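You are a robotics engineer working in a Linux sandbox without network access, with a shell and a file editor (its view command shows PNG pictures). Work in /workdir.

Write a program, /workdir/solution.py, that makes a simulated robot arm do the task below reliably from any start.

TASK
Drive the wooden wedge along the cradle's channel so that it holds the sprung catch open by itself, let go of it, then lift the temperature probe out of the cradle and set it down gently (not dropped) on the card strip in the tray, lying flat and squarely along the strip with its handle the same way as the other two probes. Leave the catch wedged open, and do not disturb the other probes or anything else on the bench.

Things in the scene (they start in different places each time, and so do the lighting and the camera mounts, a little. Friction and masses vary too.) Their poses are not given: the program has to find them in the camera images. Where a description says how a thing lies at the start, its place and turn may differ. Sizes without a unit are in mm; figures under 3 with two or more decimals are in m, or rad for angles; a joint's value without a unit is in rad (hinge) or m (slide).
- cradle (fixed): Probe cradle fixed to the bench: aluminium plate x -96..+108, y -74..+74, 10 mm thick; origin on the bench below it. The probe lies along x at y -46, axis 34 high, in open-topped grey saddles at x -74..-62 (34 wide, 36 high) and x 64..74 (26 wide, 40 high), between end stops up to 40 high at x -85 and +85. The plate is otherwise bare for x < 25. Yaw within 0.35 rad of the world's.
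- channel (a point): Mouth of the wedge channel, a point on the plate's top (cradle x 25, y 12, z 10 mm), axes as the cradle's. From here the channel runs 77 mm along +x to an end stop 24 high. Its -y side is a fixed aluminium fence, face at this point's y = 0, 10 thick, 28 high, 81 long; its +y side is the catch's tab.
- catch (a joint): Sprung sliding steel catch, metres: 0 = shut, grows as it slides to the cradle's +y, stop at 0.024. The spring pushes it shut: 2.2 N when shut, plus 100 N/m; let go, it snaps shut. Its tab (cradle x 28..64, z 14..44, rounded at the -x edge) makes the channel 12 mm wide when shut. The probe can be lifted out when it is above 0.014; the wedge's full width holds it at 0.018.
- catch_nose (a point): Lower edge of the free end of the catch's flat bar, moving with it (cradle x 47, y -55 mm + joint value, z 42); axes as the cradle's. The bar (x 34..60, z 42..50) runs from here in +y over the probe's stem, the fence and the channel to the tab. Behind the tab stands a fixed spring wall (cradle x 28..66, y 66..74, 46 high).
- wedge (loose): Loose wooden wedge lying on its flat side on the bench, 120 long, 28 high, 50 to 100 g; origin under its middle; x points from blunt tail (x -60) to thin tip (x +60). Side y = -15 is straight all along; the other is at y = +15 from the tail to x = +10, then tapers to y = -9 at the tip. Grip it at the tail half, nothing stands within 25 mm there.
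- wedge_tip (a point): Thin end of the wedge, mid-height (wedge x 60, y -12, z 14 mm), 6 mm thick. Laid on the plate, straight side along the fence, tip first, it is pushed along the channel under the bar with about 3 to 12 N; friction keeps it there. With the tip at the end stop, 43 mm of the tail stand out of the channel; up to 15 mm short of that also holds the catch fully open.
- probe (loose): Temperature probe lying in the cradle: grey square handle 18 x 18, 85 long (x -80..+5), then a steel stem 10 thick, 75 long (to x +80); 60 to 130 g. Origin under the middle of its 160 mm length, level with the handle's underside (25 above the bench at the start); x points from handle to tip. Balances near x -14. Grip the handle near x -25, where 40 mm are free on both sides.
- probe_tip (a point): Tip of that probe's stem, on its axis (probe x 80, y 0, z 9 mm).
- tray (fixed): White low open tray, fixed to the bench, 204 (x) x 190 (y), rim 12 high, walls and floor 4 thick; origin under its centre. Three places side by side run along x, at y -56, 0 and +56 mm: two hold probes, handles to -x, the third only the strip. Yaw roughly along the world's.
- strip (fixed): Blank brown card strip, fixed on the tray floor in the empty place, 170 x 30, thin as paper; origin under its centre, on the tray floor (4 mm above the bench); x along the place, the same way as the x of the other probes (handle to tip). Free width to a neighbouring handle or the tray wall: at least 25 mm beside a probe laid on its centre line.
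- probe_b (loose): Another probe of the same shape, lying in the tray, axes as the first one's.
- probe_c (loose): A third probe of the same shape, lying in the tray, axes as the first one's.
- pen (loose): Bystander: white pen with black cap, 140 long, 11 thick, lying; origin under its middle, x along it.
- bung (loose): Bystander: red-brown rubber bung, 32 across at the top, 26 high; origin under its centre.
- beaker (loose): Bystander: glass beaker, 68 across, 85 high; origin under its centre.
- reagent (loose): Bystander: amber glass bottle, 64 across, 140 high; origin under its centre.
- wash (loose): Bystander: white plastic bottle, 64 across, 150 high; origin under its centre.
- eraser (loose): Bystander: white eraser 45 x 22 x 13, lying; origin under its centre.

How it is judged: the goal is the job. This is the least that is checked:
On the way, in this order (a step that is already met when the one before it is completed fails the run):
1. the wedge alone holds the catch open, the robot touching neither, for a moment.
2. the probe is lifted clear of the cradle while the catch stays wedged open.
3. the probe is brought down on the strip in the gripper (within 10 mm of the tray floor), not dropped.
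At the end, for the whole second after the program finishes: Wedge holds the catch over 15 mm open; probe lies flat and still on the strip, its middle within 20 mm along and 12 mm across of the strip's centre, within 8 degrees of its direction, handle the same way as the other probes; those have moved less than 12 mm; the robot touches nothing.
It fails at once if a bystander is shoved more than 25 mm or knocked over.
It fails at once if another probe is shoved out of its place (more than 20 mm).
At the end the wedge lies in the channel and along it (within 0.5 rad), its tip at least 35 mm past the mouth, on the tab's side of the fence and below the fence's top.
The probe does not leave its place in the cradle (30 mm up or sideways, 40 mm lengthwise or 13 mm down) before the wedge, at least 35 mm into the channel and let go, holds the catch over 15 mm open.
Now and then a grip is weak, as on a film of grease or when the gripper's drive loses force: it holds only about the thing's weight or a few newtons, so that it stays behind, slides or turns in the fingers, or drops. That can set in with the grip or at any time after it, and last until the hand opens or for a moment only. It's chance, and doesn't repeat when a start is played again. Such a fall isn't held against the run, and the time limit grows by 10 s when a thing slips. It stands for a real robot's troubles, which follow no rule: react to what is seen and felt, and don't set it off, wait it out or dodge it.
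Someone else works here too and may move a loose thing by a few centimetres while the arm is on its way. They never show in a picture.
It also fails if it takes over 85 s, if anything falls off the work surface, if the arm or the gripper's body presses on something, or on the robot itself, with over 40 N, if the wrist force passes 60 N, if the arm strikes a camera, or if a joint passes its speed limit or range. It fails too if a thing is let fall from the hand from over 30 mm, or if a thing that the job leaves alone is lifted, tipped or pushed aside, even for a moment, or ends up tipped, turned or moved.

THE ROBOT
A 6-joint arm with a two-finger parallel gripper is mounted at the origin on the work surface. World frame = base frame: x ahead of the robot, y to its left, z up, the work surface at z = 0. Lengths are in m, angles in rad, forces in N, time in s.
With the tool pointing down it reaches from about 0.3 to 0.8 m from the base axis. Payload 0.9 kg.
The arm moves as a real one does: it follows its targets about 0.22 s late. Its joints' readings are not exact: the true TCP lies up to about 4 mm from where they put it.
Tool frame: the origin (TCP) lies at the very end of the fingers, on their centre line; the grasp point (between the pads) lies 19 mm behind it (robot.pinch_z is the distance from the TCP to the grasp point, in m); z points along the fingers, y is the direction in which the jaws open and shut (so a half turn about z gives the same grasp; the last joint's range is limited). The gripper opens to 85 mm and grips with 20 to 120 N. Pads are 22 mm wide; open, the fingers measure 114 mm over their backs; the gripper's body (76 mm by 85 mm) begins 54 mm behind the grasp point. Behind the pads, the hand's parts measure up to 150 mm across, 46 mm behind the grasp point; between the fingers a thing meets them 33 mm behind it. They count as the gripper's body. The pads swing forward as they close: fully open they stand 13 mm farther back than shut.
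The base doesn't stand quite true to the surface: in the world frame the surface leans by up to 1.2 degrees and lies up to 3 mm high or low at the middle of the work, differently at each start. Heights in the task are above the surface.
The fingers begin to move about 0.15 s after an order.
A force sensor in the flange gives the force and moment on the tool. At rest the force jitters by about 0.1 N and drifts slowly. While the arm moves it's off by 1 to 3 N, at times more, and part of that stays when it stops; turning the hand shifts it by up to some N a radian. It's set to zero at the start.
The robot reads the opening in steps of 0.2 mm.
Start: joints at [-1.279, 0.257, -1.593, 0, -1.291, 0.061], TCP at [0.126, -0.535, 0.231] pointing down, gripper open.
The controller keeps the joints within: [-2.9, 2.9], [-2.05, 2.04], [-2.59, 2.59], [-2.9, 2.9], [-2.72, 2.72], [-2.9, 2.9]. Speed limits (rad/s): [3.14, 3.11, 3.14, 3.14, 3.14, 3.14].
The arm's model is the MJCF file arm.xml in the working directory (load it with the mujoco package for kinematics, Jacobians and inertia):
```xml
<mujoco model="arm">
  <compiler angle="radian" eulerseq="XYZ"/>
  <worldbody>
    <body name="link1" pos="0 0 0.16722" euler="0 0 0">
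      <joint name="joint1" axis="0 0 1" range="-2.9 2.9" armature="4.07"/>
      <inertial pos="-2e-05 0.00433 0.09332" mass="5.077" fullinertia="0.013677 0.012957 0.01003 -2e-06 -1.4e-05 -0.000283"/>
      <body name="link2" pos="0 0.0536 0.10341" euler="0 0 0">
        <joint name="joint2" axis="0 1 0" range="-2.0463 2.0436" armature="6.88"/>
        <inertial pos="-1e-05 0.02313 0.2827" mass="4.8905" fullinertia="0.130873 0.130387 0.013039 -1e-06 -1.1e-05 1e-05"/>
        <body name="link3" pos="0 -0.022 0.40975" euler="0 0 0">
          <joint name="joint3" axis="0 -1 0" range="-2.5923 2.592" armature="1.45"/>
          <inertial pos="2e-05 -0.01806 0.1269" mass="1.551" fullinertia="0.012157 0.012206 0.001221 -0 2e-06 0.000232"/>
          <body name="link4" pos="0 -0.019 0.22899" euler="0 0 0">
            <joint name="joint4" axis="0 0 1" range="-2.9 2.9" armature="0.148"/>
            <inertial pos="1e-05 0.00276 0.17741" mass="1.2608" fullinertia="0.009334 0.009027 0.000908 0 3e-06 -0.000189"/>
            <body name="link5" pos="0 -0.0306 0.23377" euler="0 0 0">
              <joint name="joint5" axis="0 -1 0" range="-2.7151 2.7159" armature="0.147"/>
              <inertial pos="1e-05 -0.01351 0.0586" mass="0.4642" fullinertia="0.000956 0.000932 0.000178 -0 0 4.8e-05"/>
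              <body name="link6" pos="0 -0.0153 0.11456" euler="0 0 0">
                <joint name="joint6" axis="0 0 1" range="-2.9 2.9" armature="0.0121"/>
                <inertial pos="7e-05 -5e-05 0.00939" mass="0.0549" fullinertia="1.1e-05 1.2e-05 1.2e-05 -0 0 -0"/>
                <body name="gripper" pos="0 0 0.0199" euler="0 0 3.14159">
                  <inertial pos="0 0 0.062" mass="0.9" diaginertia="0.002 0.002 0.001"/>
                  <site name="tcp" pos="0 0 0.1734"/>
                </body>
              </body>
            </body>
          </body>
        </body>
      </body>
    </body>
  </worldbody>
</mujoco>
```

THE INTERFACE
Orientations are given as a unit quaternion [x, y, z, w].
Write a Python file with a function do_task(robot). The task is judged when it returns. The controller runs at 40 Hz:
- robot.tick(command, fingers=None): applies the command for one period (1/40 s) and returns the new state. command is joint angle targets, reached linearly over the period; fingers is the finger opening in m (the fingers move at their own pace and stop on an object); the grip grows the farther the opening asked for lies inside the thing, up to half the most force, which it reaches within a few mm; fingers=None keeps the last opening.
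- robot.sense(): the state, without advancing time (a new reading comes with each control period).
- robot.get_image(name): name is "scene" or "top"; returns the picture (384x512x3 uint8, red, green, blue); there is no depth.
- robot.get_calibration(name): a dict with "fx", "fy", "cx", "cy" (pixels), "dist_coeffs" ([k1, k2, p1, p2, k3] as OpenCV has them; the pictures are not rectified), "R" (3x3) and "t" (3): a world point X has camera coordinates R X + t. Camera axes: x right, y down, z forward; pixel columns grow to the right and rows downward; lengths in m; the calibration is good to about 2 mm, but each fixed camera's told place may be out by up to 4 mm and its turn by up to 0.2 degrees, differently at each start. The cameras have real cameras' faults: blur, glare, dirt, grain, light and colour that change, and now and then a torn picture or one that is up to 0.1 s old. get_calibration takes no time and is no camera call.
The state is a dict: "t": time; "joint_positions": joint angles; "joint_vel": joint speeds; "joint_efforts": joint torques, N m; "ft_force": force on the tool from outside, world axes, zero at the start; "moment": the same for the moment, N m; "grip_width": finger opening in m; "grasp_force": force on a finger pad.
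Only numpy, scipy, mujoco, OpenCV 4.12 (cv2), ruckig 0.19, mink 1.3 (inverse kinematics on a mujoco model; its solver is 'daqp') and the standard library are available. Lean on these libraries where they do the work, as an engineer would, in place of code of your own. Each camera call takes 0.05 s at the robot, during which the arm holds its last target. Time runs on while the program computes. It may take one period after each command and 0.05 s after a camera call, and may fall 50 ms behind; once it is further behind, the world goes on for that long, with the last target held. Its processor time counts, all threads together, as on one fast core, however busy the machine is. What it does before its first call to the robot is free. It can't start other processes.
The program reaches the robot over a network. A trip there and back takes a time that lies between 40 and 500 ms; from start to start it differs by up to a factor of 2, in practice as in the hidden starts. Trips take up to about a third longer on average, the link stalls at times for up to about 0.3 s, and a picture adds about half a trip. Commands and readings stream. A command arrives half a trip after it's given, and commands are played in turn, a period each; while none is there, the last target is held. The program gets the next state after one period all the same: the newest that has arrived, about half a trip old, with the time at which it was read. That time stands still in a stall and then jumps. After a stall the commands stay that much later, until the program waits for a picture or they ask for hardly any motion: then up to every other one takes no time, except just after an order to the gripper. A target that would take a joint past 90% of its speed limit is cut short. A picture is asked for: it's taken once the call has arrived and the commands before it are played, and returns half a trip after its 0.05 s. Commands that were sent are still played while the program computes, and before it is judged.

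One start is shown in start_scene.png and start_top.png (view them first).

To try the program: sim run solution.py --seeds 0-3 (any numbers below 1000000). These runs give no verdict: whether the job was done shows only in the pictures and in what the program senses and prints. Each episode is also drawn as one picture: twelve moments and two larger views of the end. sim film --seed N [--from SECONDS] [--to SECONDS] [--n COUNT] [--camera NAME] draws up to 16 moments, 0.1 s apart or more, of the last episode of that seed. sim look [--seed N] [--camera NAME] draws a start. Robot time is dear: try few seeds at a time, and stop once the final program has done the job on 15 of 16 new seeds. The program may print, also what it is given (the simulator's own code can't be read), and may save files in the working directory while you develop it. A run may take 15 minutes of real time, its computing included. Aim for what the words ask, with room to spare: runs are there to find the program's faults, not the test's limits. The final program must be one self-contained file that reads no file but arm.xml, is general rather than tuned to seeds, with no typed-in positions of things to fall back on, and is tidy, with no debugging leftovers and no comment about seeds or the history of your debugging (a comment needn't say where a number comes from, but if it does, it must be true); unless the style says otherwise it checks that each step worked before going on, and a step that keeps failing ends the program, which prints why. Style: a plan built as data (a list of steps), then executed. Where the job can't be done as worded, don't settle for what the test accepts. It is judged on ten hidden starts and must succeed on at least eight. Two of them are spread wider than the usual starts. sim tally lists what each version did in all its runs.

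View /workdir/start_scene.png

View /workdir/start_top.png

```bash
cd /workdir; ls -la; sim --help; sim run --help; sim look --help; sim film --help; nproc; python -V
```

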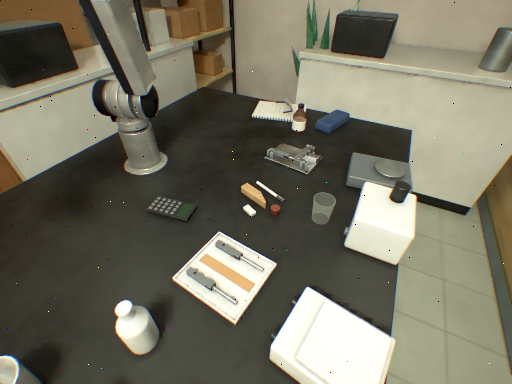

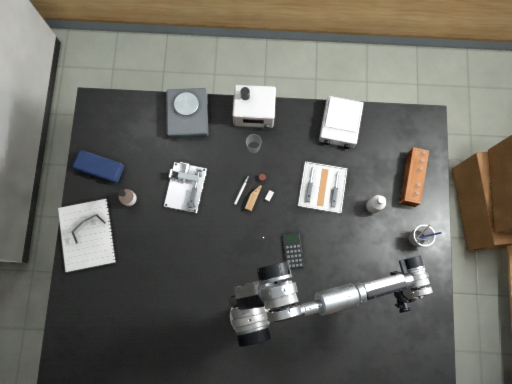

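```text
total 504
drwxr-xr-x  3 agent agent   4096 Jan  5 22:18 .
drwxr-xr-x 23 root  root    4096 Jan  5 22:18 ..
-rw-r--r--  1 agent agent   2078 Jan  1  1970 arm.xml
drwxr-xr-x  2 agent agent   4096 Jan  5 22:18 pics
-rw-r--r--  1 agent agent 255280 Jan  1  1970 start_scene.png
-rw-r--r--  1 agent agent 239826 Jan  1  1970 start_top.png
usage: sim [-h] {run,look,film,tally} ...

positional arguments:
  {run,look,film,tally}

options:
  -h, --help            show this help message and exit
usage: sim run [-h] [--seeds SEEDS] [--film] program

positional arguments:
  program

options:
  -h, --help     show this help message and exit
  --seeds SEEDS
  --film
usage: sim look [-h] [--seed SEED] [--camera CAMERA]

options:
  -h, --help       show this help message and exit
  --seed SEED
  --camera CAMERA
usage: sim film [-h] [--seed SEED] [--from START] [--to STOP] [--n N]
                [--camera CAMERA]

options:
  -h, --help       show this help message and exit
  --seed SEED
  --from START
  --to STOP
  --n N
  --camera CAMERA
4
Python 3.13.15
```

```bash
cd /workdir; mkdir -p data; cat > grab.py <<'E'
import numpy as np, pickle, time, os
def do_task(robot):
    d={'cal':{n:robot.get_calibration(n) for n in('scene','top')},'im':{'scene':[],'top':[]}}
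    s=robot.sense(); print(s, robot.pinch_z, [a for a in dir(robot) if not a.startswith('_')])
    print(d['cal'])
    for i in range(4):
        for n in('scene','top'):
            d['im'][n].append(robot.get_image(n)); print(round(robot.sense()['t'],3),end=' ')
    d['s']=s
    key='%08x'%(hash(tuple(np.ravel(d['cal']['top']['t'])))&0xffffffff)
    print(key)
    pickle.dump(d,open('data/g_%s.pkl'%key,'wb'))
E
time sim run grab.py --seeds 0-1; ls data pics; sim look --seed 2; ls pics; sim tally
```

```text
seed 0: ran (3.23 s)
  peaks (forces smoothed over 0.04 s; joint_speed as a share of its limit): {'wrist_N': 0.08, 'joint_speed': 0.0}
  printed:
    {'t': 0.0, 'joint_positions': array([-1.27942179e+00,  2.57638343e-01, -1.59390717e+00,  7.88911194e-05,
           -1.29110087e+00,  6.05368824e-02]), 'joint_vel': array([ 4.88913416e-04, -2.98548979e-04, -8.02350464e-04, -4.29247864e-04,
           -1.13839701e-03,  8.55536697e-05]), 'joint_efforts': array([-9.13389059e-02, -2.03505071e+01,  1.67720609e+01, -5.83756610e-01,
            4.49794128e-03,  1.45166235e-03]), 'ft_force': array([0., 0., 0.]), 'moment': array([-4.67192297e-05, -6.57354488e-04,  3.97640566e-04]), 'grasp_force': 0.0, 'grip_width': 0.085306} 0.0187 ['MotionError', 'get_calibration', 'get_image', 'pinch_z', 'sense', 'tick']
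    {'scene': {'fx': 262.3644444444445, 'fy': 262.3644444444445, 'cx': 255.5, 'cy': 191.5, 'dist_coeffs': array([-0.0058,  0.0002,  0.    ,  0.    ,  0.    ]), 'R': array([[ 0.89574816,  0.44453611,  0.00478443],
           [ 0.29964341, -0.59576673, -0.74516832],
           [-0.32840382,  0.66891677, -0.66685927]]), 't': array([-0.44669441, -0.11706973,  1.0914139 ])}, 'top': {'fx': 488.384, 'fy': 488.15999999999997, 'cx': 255.15866666666668, 'cy': 190.46533333333335, 'dist_coeffs': array([0., 0., 0., 0., 0.]), 'R': array([[-0.01536222, -0.99979472, -0.01321087],
           [-0.97508437,  0.0179042 , -0.22111063],
           [ 0.22130177,  0.00948497, -0.97515925]]), 't': array([-0.01266209,  0.51355633,  2.0062654 ])}}
    0.183 0.425 0.667 0.908 1.15 1.392 1.633 1.875 a25f1357
seed 1: ran (3.51 s)
  peaks (forces smoothed over 0.04 s; joint_speed as a share of its limit): {'wrist_N': 0.07, 'joint_speed': 0.0}
  printed:
    {'t': 0.0, 'joint_positions': array([-1.27940390e+00,  2.57667127e-01, -1.59394607e+00,  4.49770165e-05,
           -1.29109035e+00,  6.06145693e-02]), 'joint_vel': array([-2.66039178e-04,  6.42933650e-05, -1.99202545e-04,  3.86748908e-05,
           -1.24462902e-04,  5.30296550e-04]), 'joint_efforts': array([ 3.31951685e-01, -2.61606354e+01,  1.67198349e+01, -5.45514521e-01,
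           -5.46978999e-03,  3.42232948e-03]), 'ft_force': array([0., 0., 0.]), 'moment': array([0.00761911, 0.00507912, 0.00287097]), 'grasp_force': 0.0, 'grip_width': 0.085306} 0.0187 ['MotionError', 'get_calibration', 'get_image', 'pinch_z', 'sense', 'tick']
    {'scene': {'fx': 262.3644444444445, 'fy': 262.3644444444445, 'cx': 255.5, 'cy': 191.5, 'dist_coeffs': array([-0.0058,  0.0002,  0.    ,  0.    ,  0.    ]), 'R': array([[ 0.90026939,  0.43520619, -0.01051671],
           [ 0.26741037, -0.57190635, -0.7755094 ],
           [-0.34352106,  0.69535509, -0.63124843]]), 't': array([-0.45027146, -0.09763631,  1.08974264])}, 'top': {'fx': 488.384, 'fy': 488.15999999999997, 'cx': 255.15866666666668, 'cy': 190.46533333333335, 'dist_coeffs': array([0., 0., 0., 0., 0.]), 'R': array([[-3.10846586e-02, -9.99500709e-01, -5.66368107e-03],
           [-9.77605074e-01,  3.15827002e-02, -2.08064537e-01],
           [ 2.08139526e-01, -9.30771749e-04, -9.78098702e-01]]), 't': array([0.00815616, 0.50963105, 2.03632435])}}
    0.2 0.475 0.758 1.033 1.308 1.583 1.858 2.133 392f2f01
2 run
data:
g_392f2f01.pkl
g_a25f1357.pkl

pics:
picture: /workdir/pics/look_1.png
look_1.png
version 1, grab.py: 2 runs, on seeds 0-1; peak wrist force 0 N, highest fall 0 mm, largest shift of a thing to be left alone 0 mm
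The program as it stands hasn't run.

real	0m4.638s
user	0m0.025s
sys	0m0.000s
```

```bash
cd /workdir; sed -i 's/; print(s, robot.*//; /print(d\[.cal.\])/d' grab.py; sim run grab.py --seeds 2-11 | grep -v peaks; python -c "
import cv2;print(cv2.imread('pics/look_1.png').shape)"; ls -la pics . 
```

View /workdir/pics/look_1.png

```text
seed 2: ran (3.93 s)
  printed:
    0.233 0.567 0.892 1.225 1.55 1.875 2.208 2.533 580c0fb6
seed 3: ran (3.26 s)
  printed:
    0.175 0.425 0.667 0.917 1.158 1.4 1.65 1.892 95e185f3
seed 4: ran (3.83 s)
  printed:
    0.233 0.55 0.867 1.183 1.5 1.817 2.133 2.45 96fe6e0d
seed 5: ran (3.17 s)
  printed:
    0.175 0.408 0.642 0.875 1.108 1.342 1.575 1.808 445c9202
seed 6: ran (3.43 s)
  printed:
    0.2 0.467 0.733 0.992 1.258 1.525 1.792 2.058 0f9b9a48
seed 7: ran (4.39 s)
  printed:
    0.275 0.667 1.05 1.433 1.825 2.208 2.592 2.983 8376cf1a
seed 8: ran (3.83 s)
  printed:
    0.233 0.55 0.867 1.175 1.492 1.808 2.125 2.442 17290f36
seed 9: ran (3.88 s)
  printed:
    0.233 0.558 0.875 1.2 1.525 1.85 2.175 2.492 e40a8564
seed 10: ran (3.46 s)
  printed:
    0.192 0.467 0.733 1.008 1.275 1.542 1.817 2.083 8fd91e65
seed 11: ran (3.33 s)
  printed:
    0.183 0.442 0.692 0.942 1.2 1.45 1.7 1.958 4e04b5e6
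10 run
(384, 512, 3)
.:
total 512
drwxr-xr-x  4 agent agent   4096 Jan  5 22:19 .
drwxr-xr-x 23 root  root    4096 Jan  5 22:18 ..
-rw-r--r--  1 agent agent   2078 Jan  1  1970 arm.xml
drwxr-xr-x  2 agent agent   4096 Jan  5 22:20 data
-rw-r--r--  1 agent agent    471 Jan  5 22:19 grab.py
drwxr-xr-x  2 agent agent   4096 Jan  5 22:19 pics
-rw-r--r--  1 agent agent 255280 Jan  1  1970 start_scene.png
-rw-r--r--  1 agent agent 239826 Jan  1  1970 start_top.png

pics:
total 244
drwxr-xr-x 2 agent agent   4096 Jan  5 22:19 .
drwxr-xr-x 4 agent agent   4096 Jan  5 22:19 ..
-rw-r--r-- 1 agent agent 240661 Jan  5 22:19 look_1.png
```

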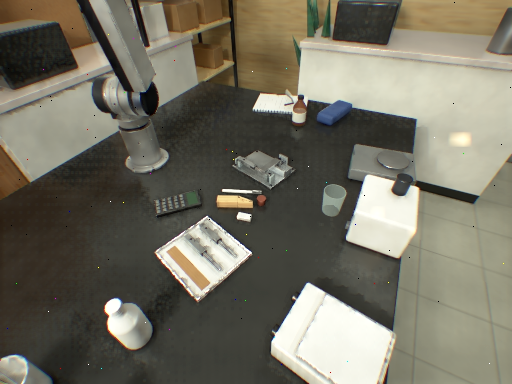

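```bash
cd /workdir; i=0; for k in a25f1357 392f2f01 580c0fb6 95e185f3 96fe6e0d 445c9202 0f9b9a48 8376cf1a 17290f36 e40a8564 8fd91e65 4e04b5e6; do mv data/g_$k.pkl data/s$i.pkl; i=$((i+1)); done
cat > viz.py <<'E'
import numpy as np, cv2, pickle
def proj(c,X):
    P=X@c['R'].T+c['t']; x=P[...,:2]/P[...,2:]; r=(x**2).sum(-1,keepdims=True); k=c['dist_coeffs']
    x=x*(1+k[0]*r+k[1]*r*r); return x*[c['fx'],c['fy']]+[c['cx'],c['cy']]
def ortho(im,c,x0,x1,y0,y1,z,res):
    xs=np.arange(x1,x0,-res); ys=np.arange(y1,y0,-res)
    X=np.stack(np.broadcast_arrays(xs[:,None],ys[None],z),-1); uv=proj(c,X).astype(np.float32)
    return cv2.remap(im,uv[...,0],uv[...,1],cv2.INTER_CUBIC)
def load(i): return pickle.load(open('data/s%d.pkl'%i,'rb'))
def save(n,im): cv2.imwrite('pics/'+n+'.png',np.clip(im,0,255).astype(np.uint8)[...,::-1])
def grid(L,n):
    L=list(L)+[L[0]*0]*(-len(L)%n)
    return np.vstack([np.hstack(L[i:i+n]) for i in range(0,len(L),n)])
E
python -c "
from viz import *
for n in ('top','scene'):
  L=[]
  for i in range(12):
    d=load(i); c=d['cal'][n]; print(n,(-c['R'].T@c['t']).round(3))
    L.append(ortho(d['im'][n][0],c,.25,.8,-.45,.45,0.01,.0015))
  save(n,grid(L,3))
d=load(0)
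save('z',grid([cv2.resize(im[120:240,140:360],None,fx=4,fy=4,interpolation=cv2.INTER_NEAREST) for n in('top','scene') for im in d['im'][n]],2))
"
```

View /workdir/pics/top.png

View /workdir/pics/scene.png

View /workdir/pics/z.png

```text
top [ 0.057 -0.041  2.07 ]
top [ 0.075 -0.006  2.098]
top [ 0.042 -0.02   2.093]
top [ 0.022 -0.019  2.083]
top [ 0.067 -0.013  2.101]
top [ 0.051 -0.032  2.08 ]
top [ 0.108 -0.03   2.09 ]
top [ 0.02  -0.05   2.069]
top [0.085 0.005 2.088]
top [0.077 0.006 2.099]
top [ 0.105 -0.03   2.106]
top [ 3.200e-02 -2.000e-03  2.093e+00]
scene [ 0.794 -0.601  0.643]
scene [ 0.806 -0.618  0.607]
scene [ 0.811 -0.597  0.626]
scene [ 0.799 -0.609  0.636]
scene [ 0.816 -0.578  0.635]
scene [ 0.799 -0.619  0.624]
scene [ 0.804 -0.605  0.636]
scene [ 0.781 -0.621  0.604]
scene [ 0.828 -0.596  0.608]
scene [ 0.81  -0.584  0.62 ]
scene [ 0.805 -0.596  0.625]
scene [ 0.784 -0.574  0.636]
```

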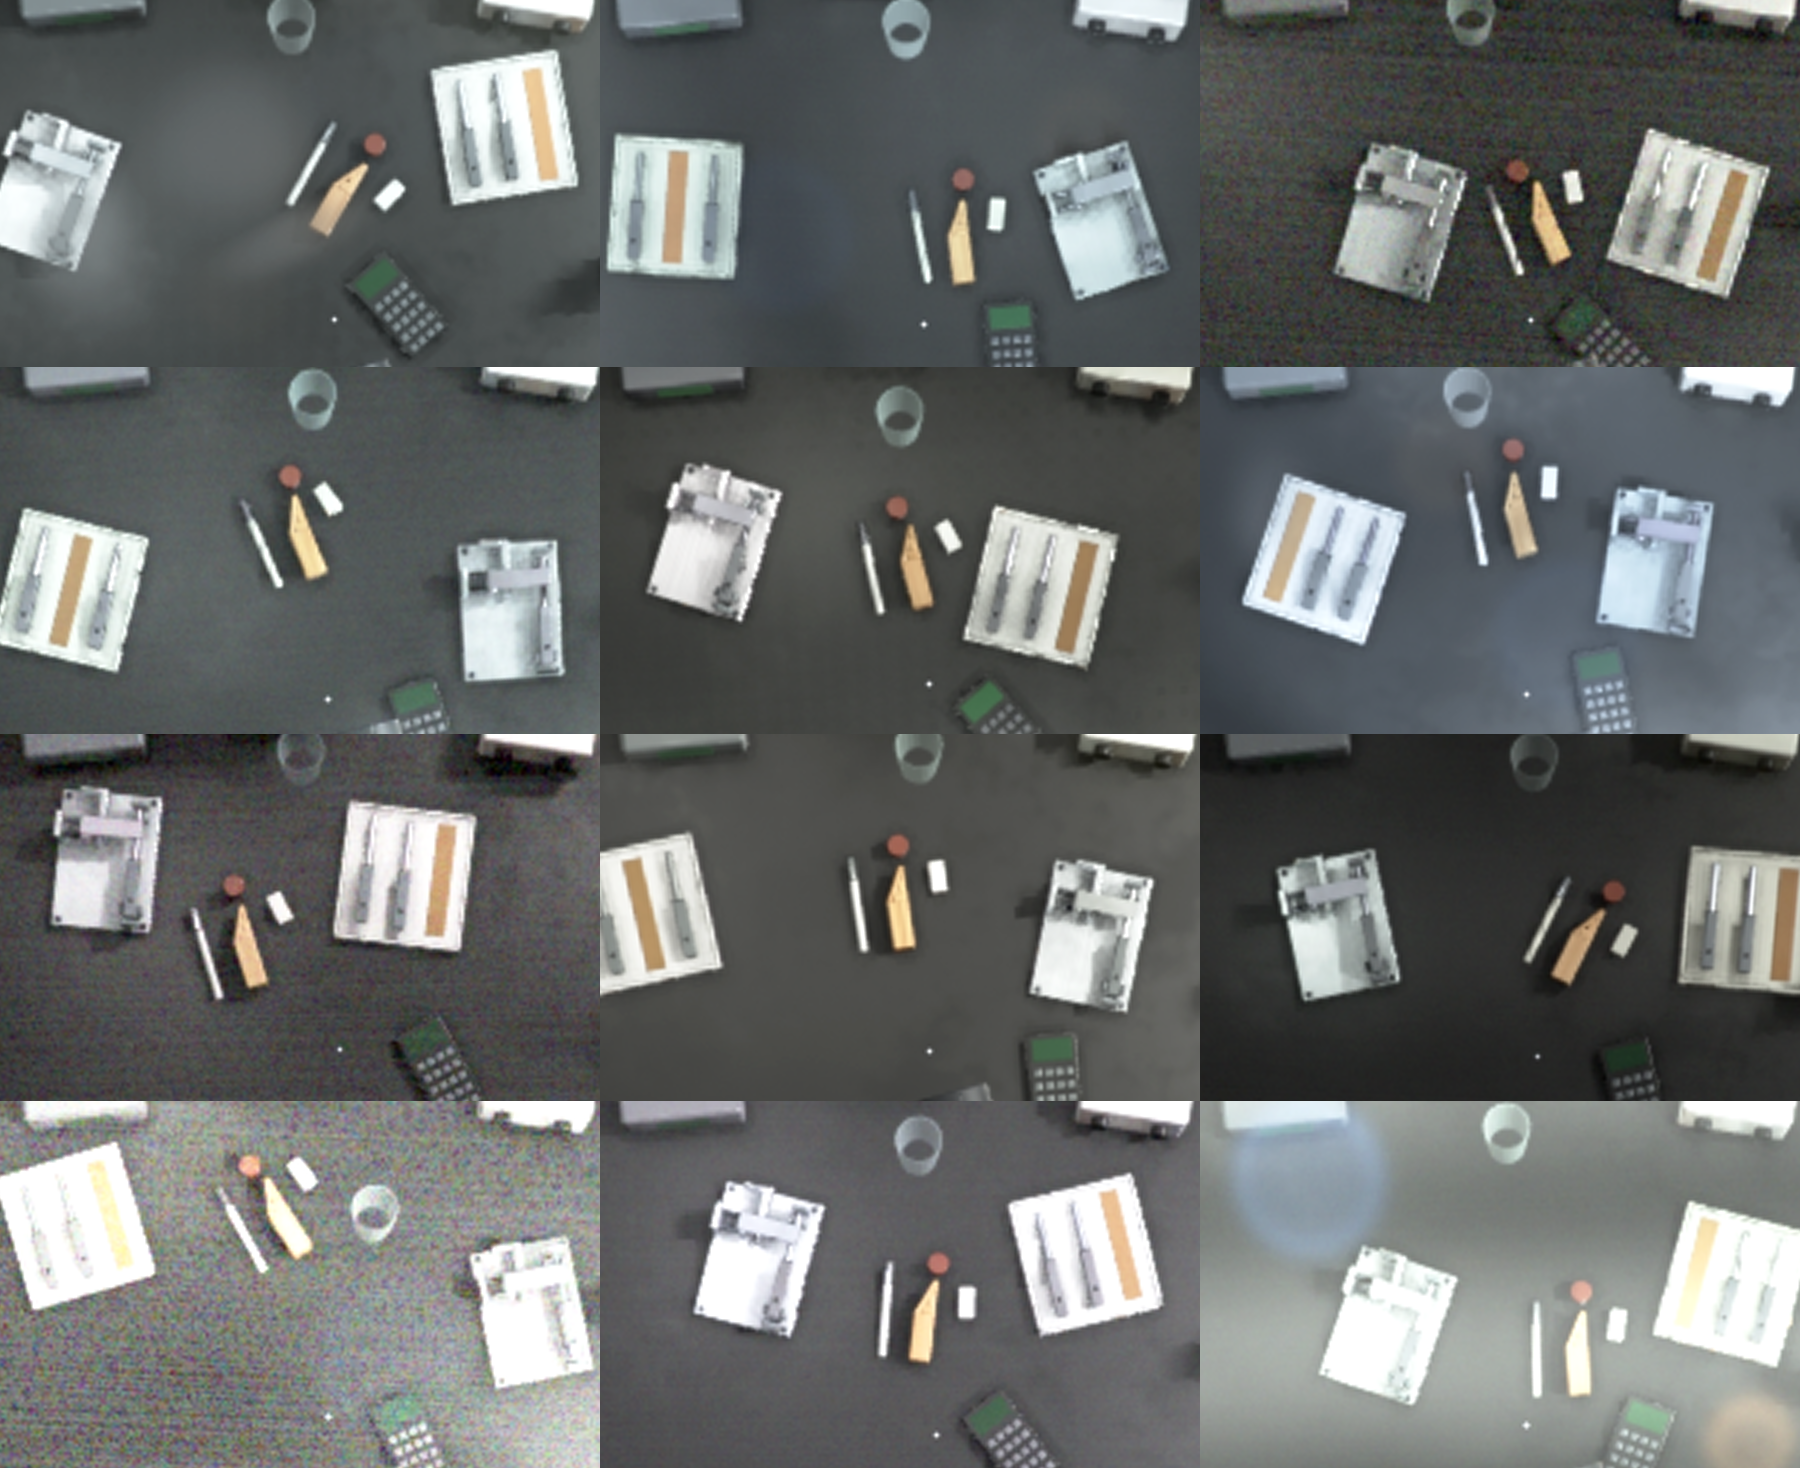

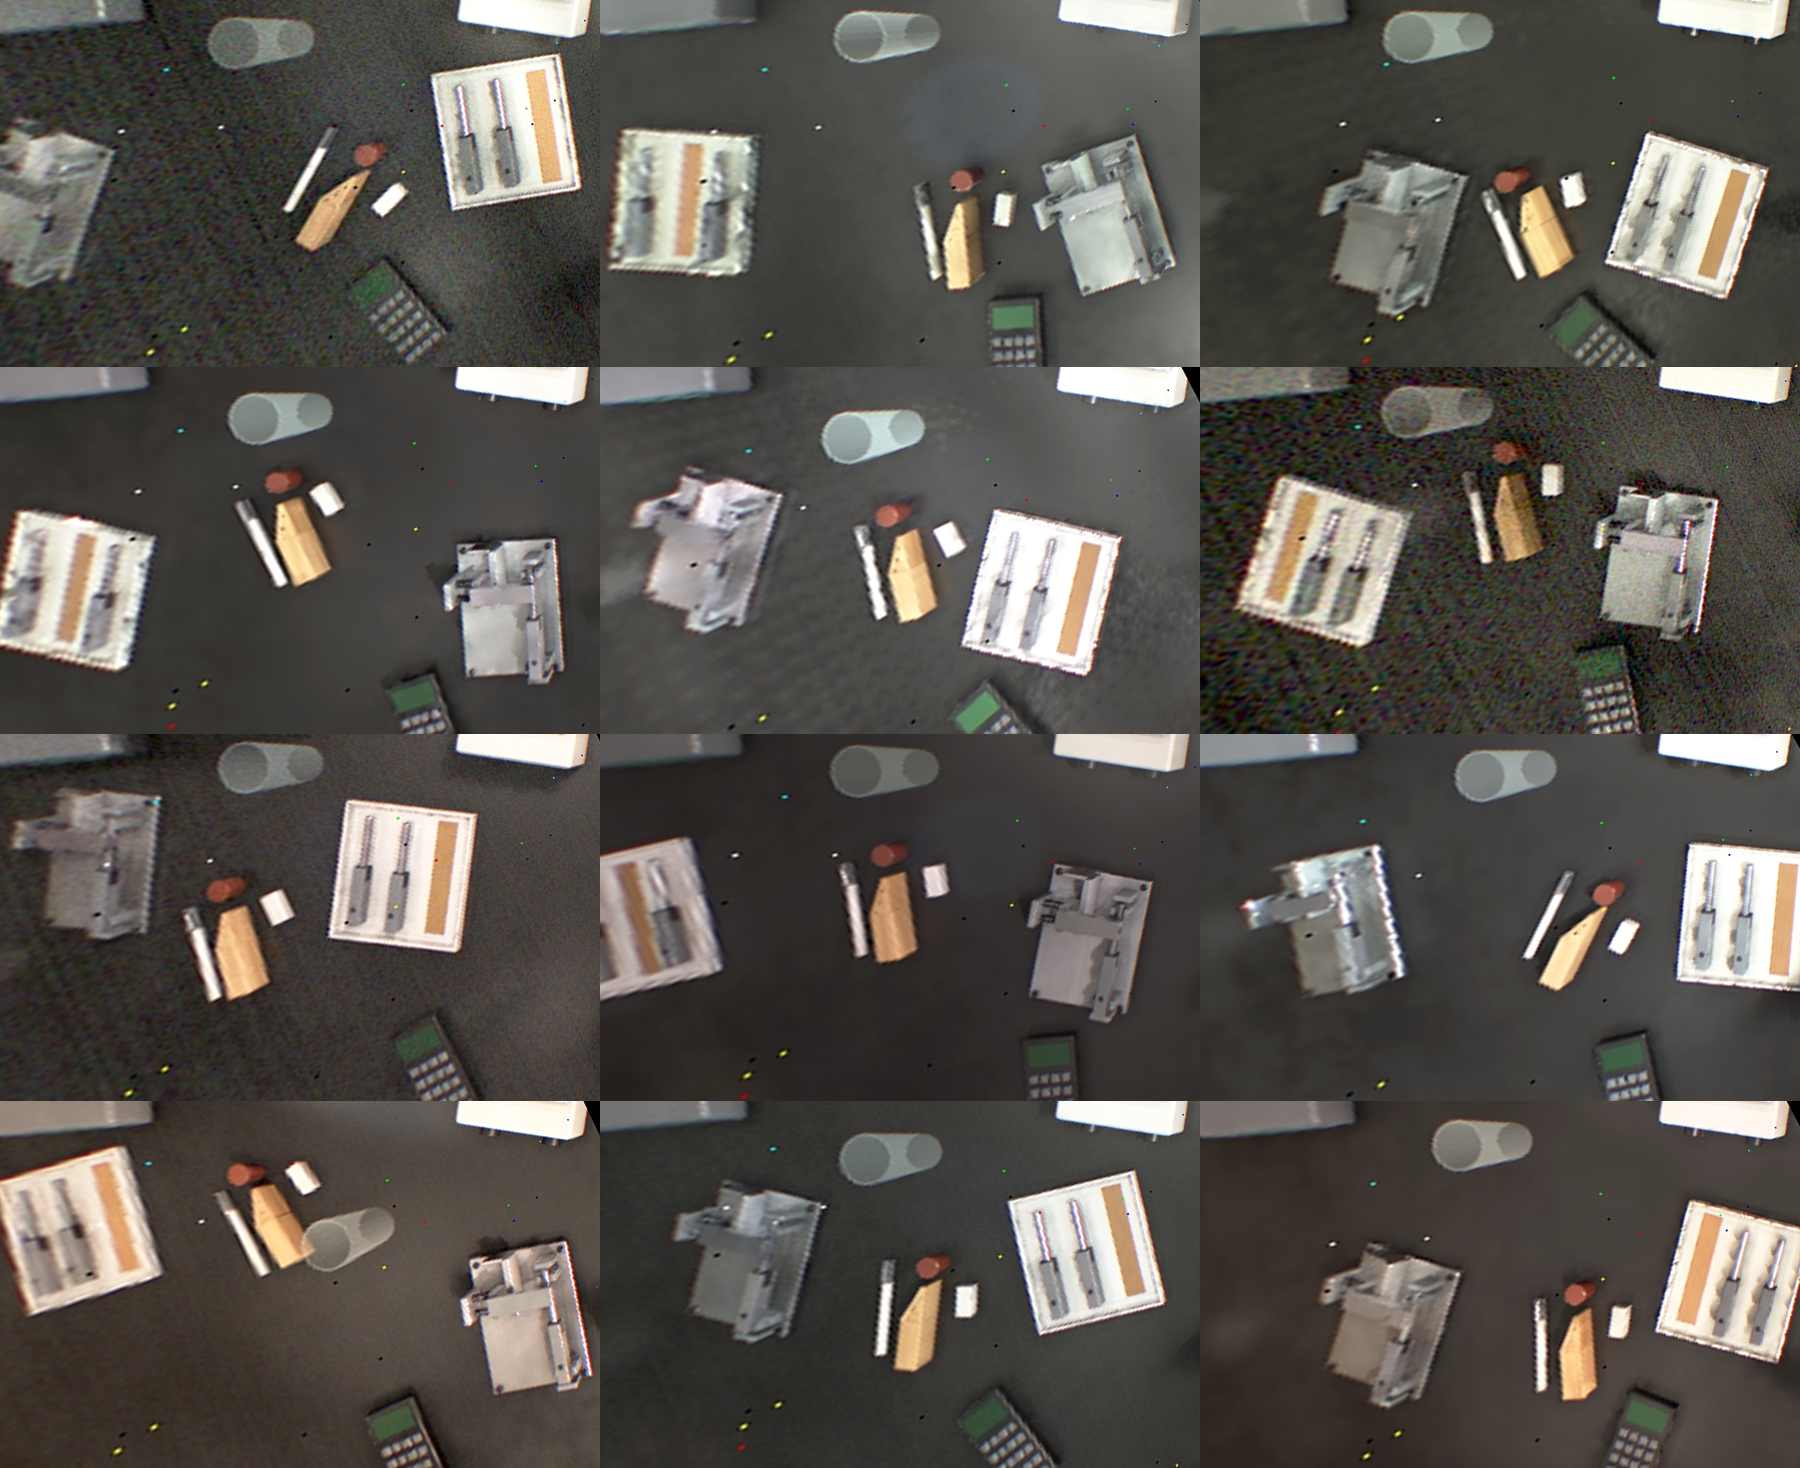

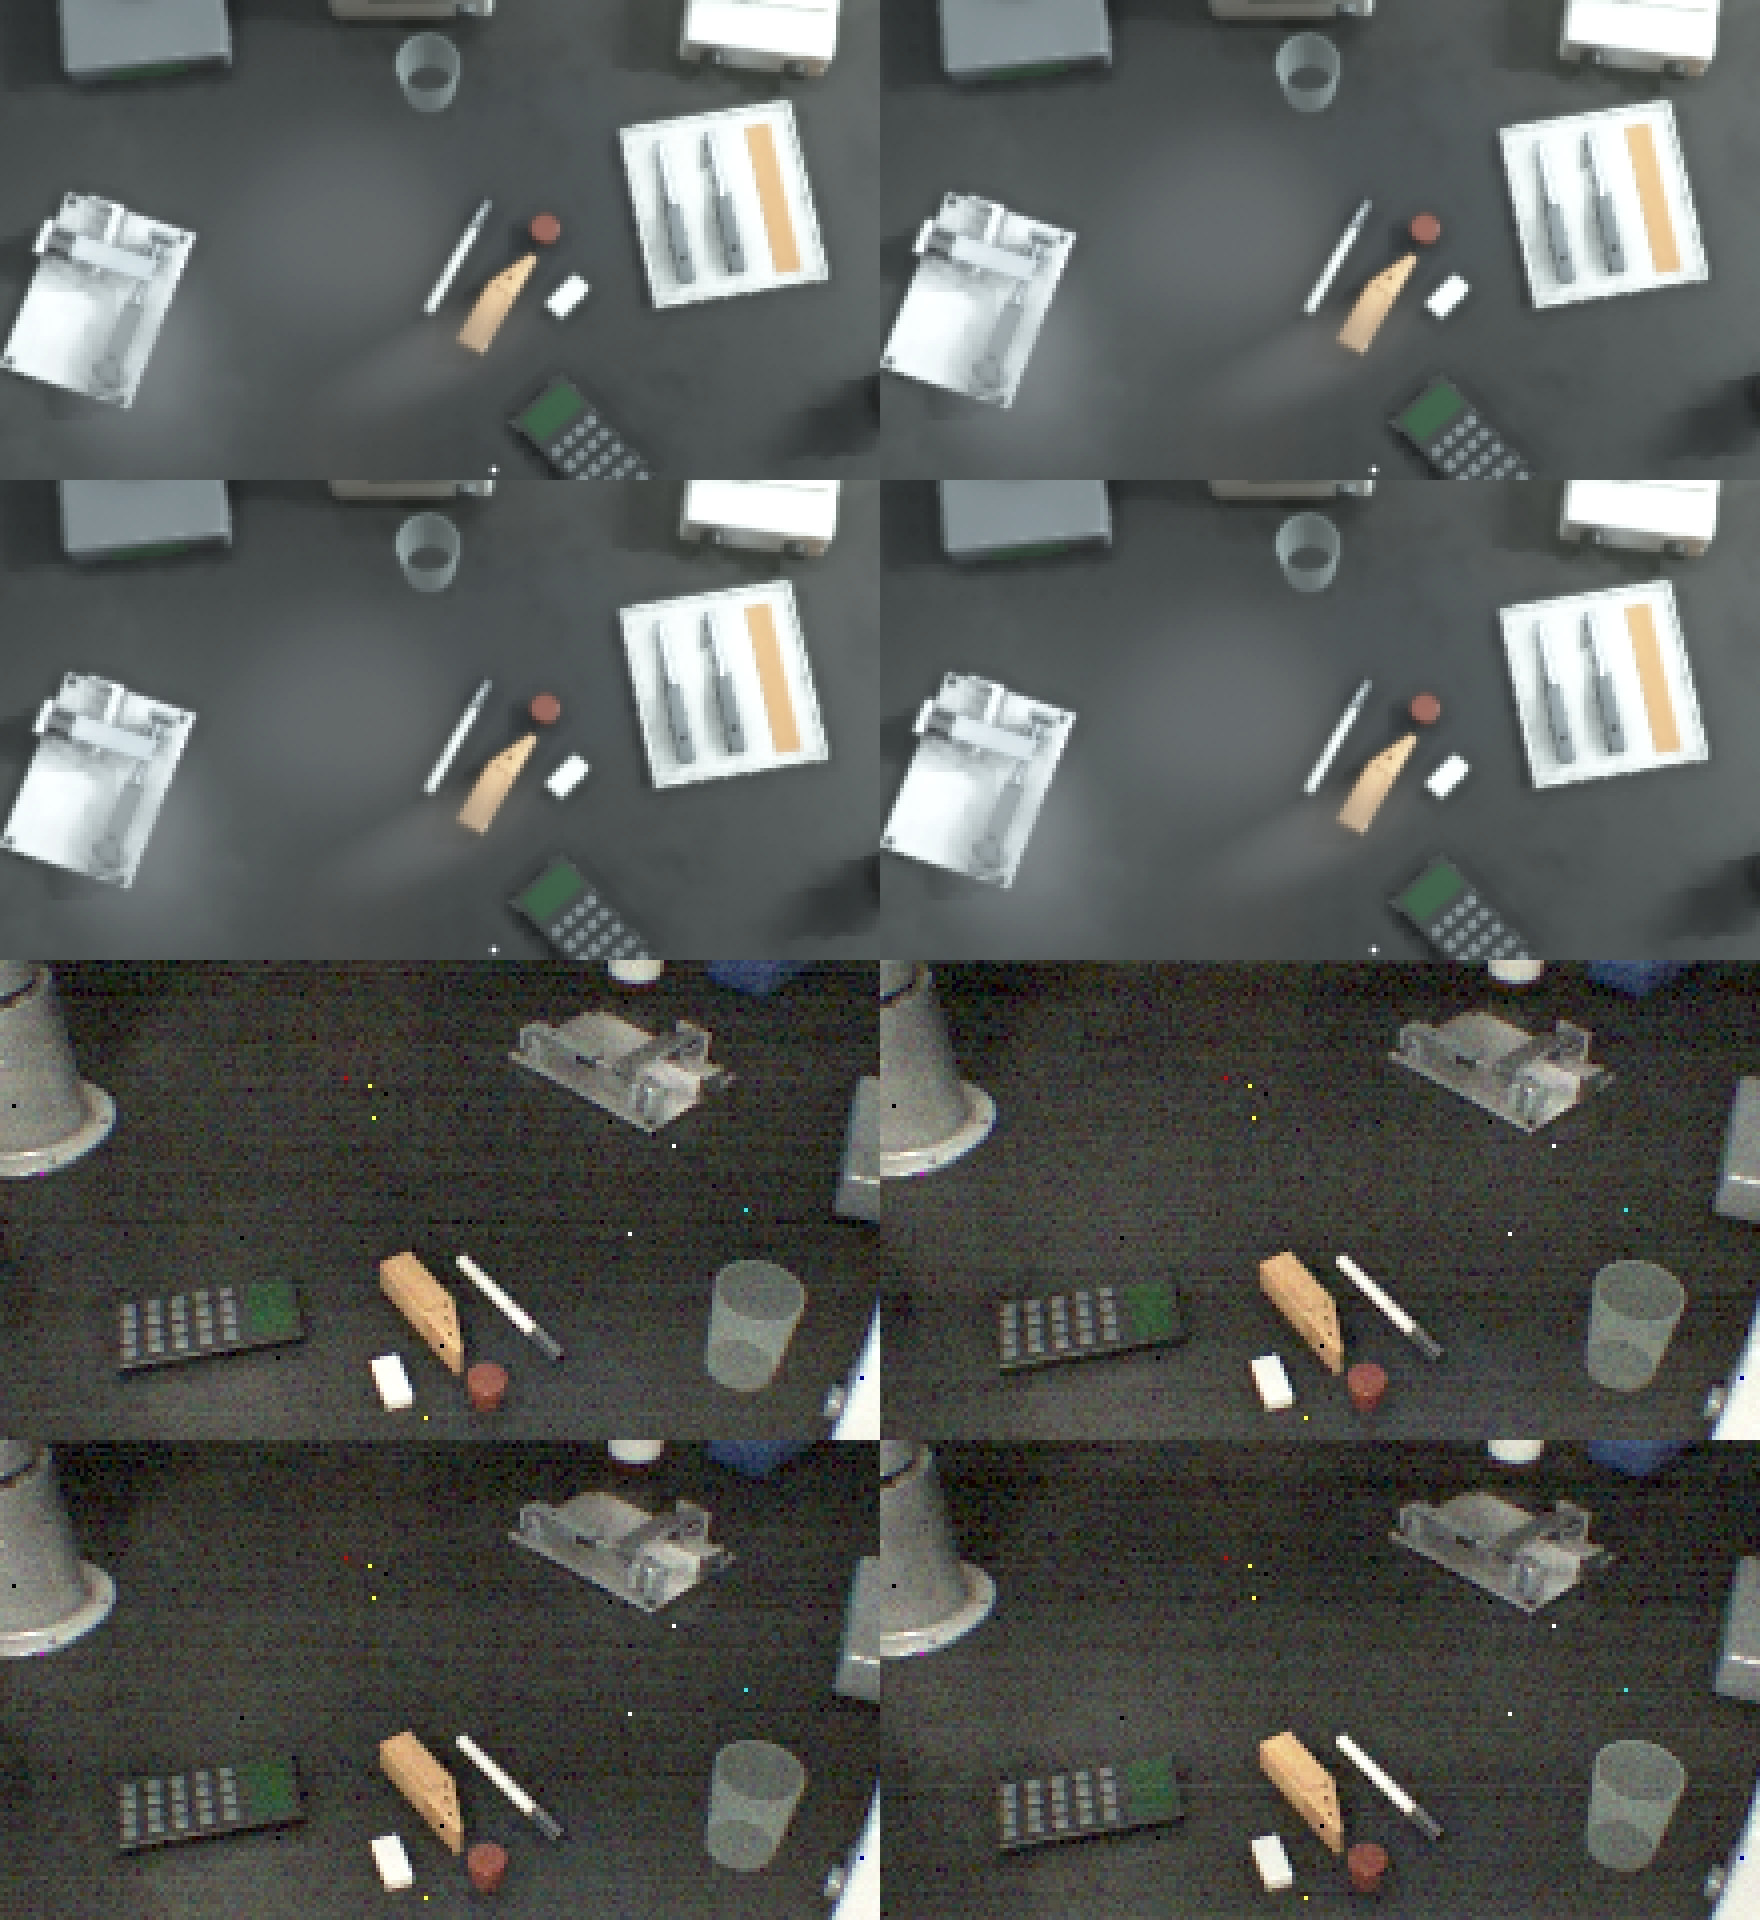

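```bash
cd /workdir; for s in $(seq 12 41); do sim look --seed $s --camera top >/dev/null; done; python -c "
from viz import *
L=[cv2.imread('pics/look_%d.png'%i)[70:300,60:450,::-1] for i in range(2,32)]
save('z',grid(L,5))"; sim film --seed 3 --n 1; sim film --seed 3 --n 1 --camera foo
```

View /workdir/pics/z.png

```text
picture: /workdir/pics/part_0_3.png
refused: cameras: scene, top
```

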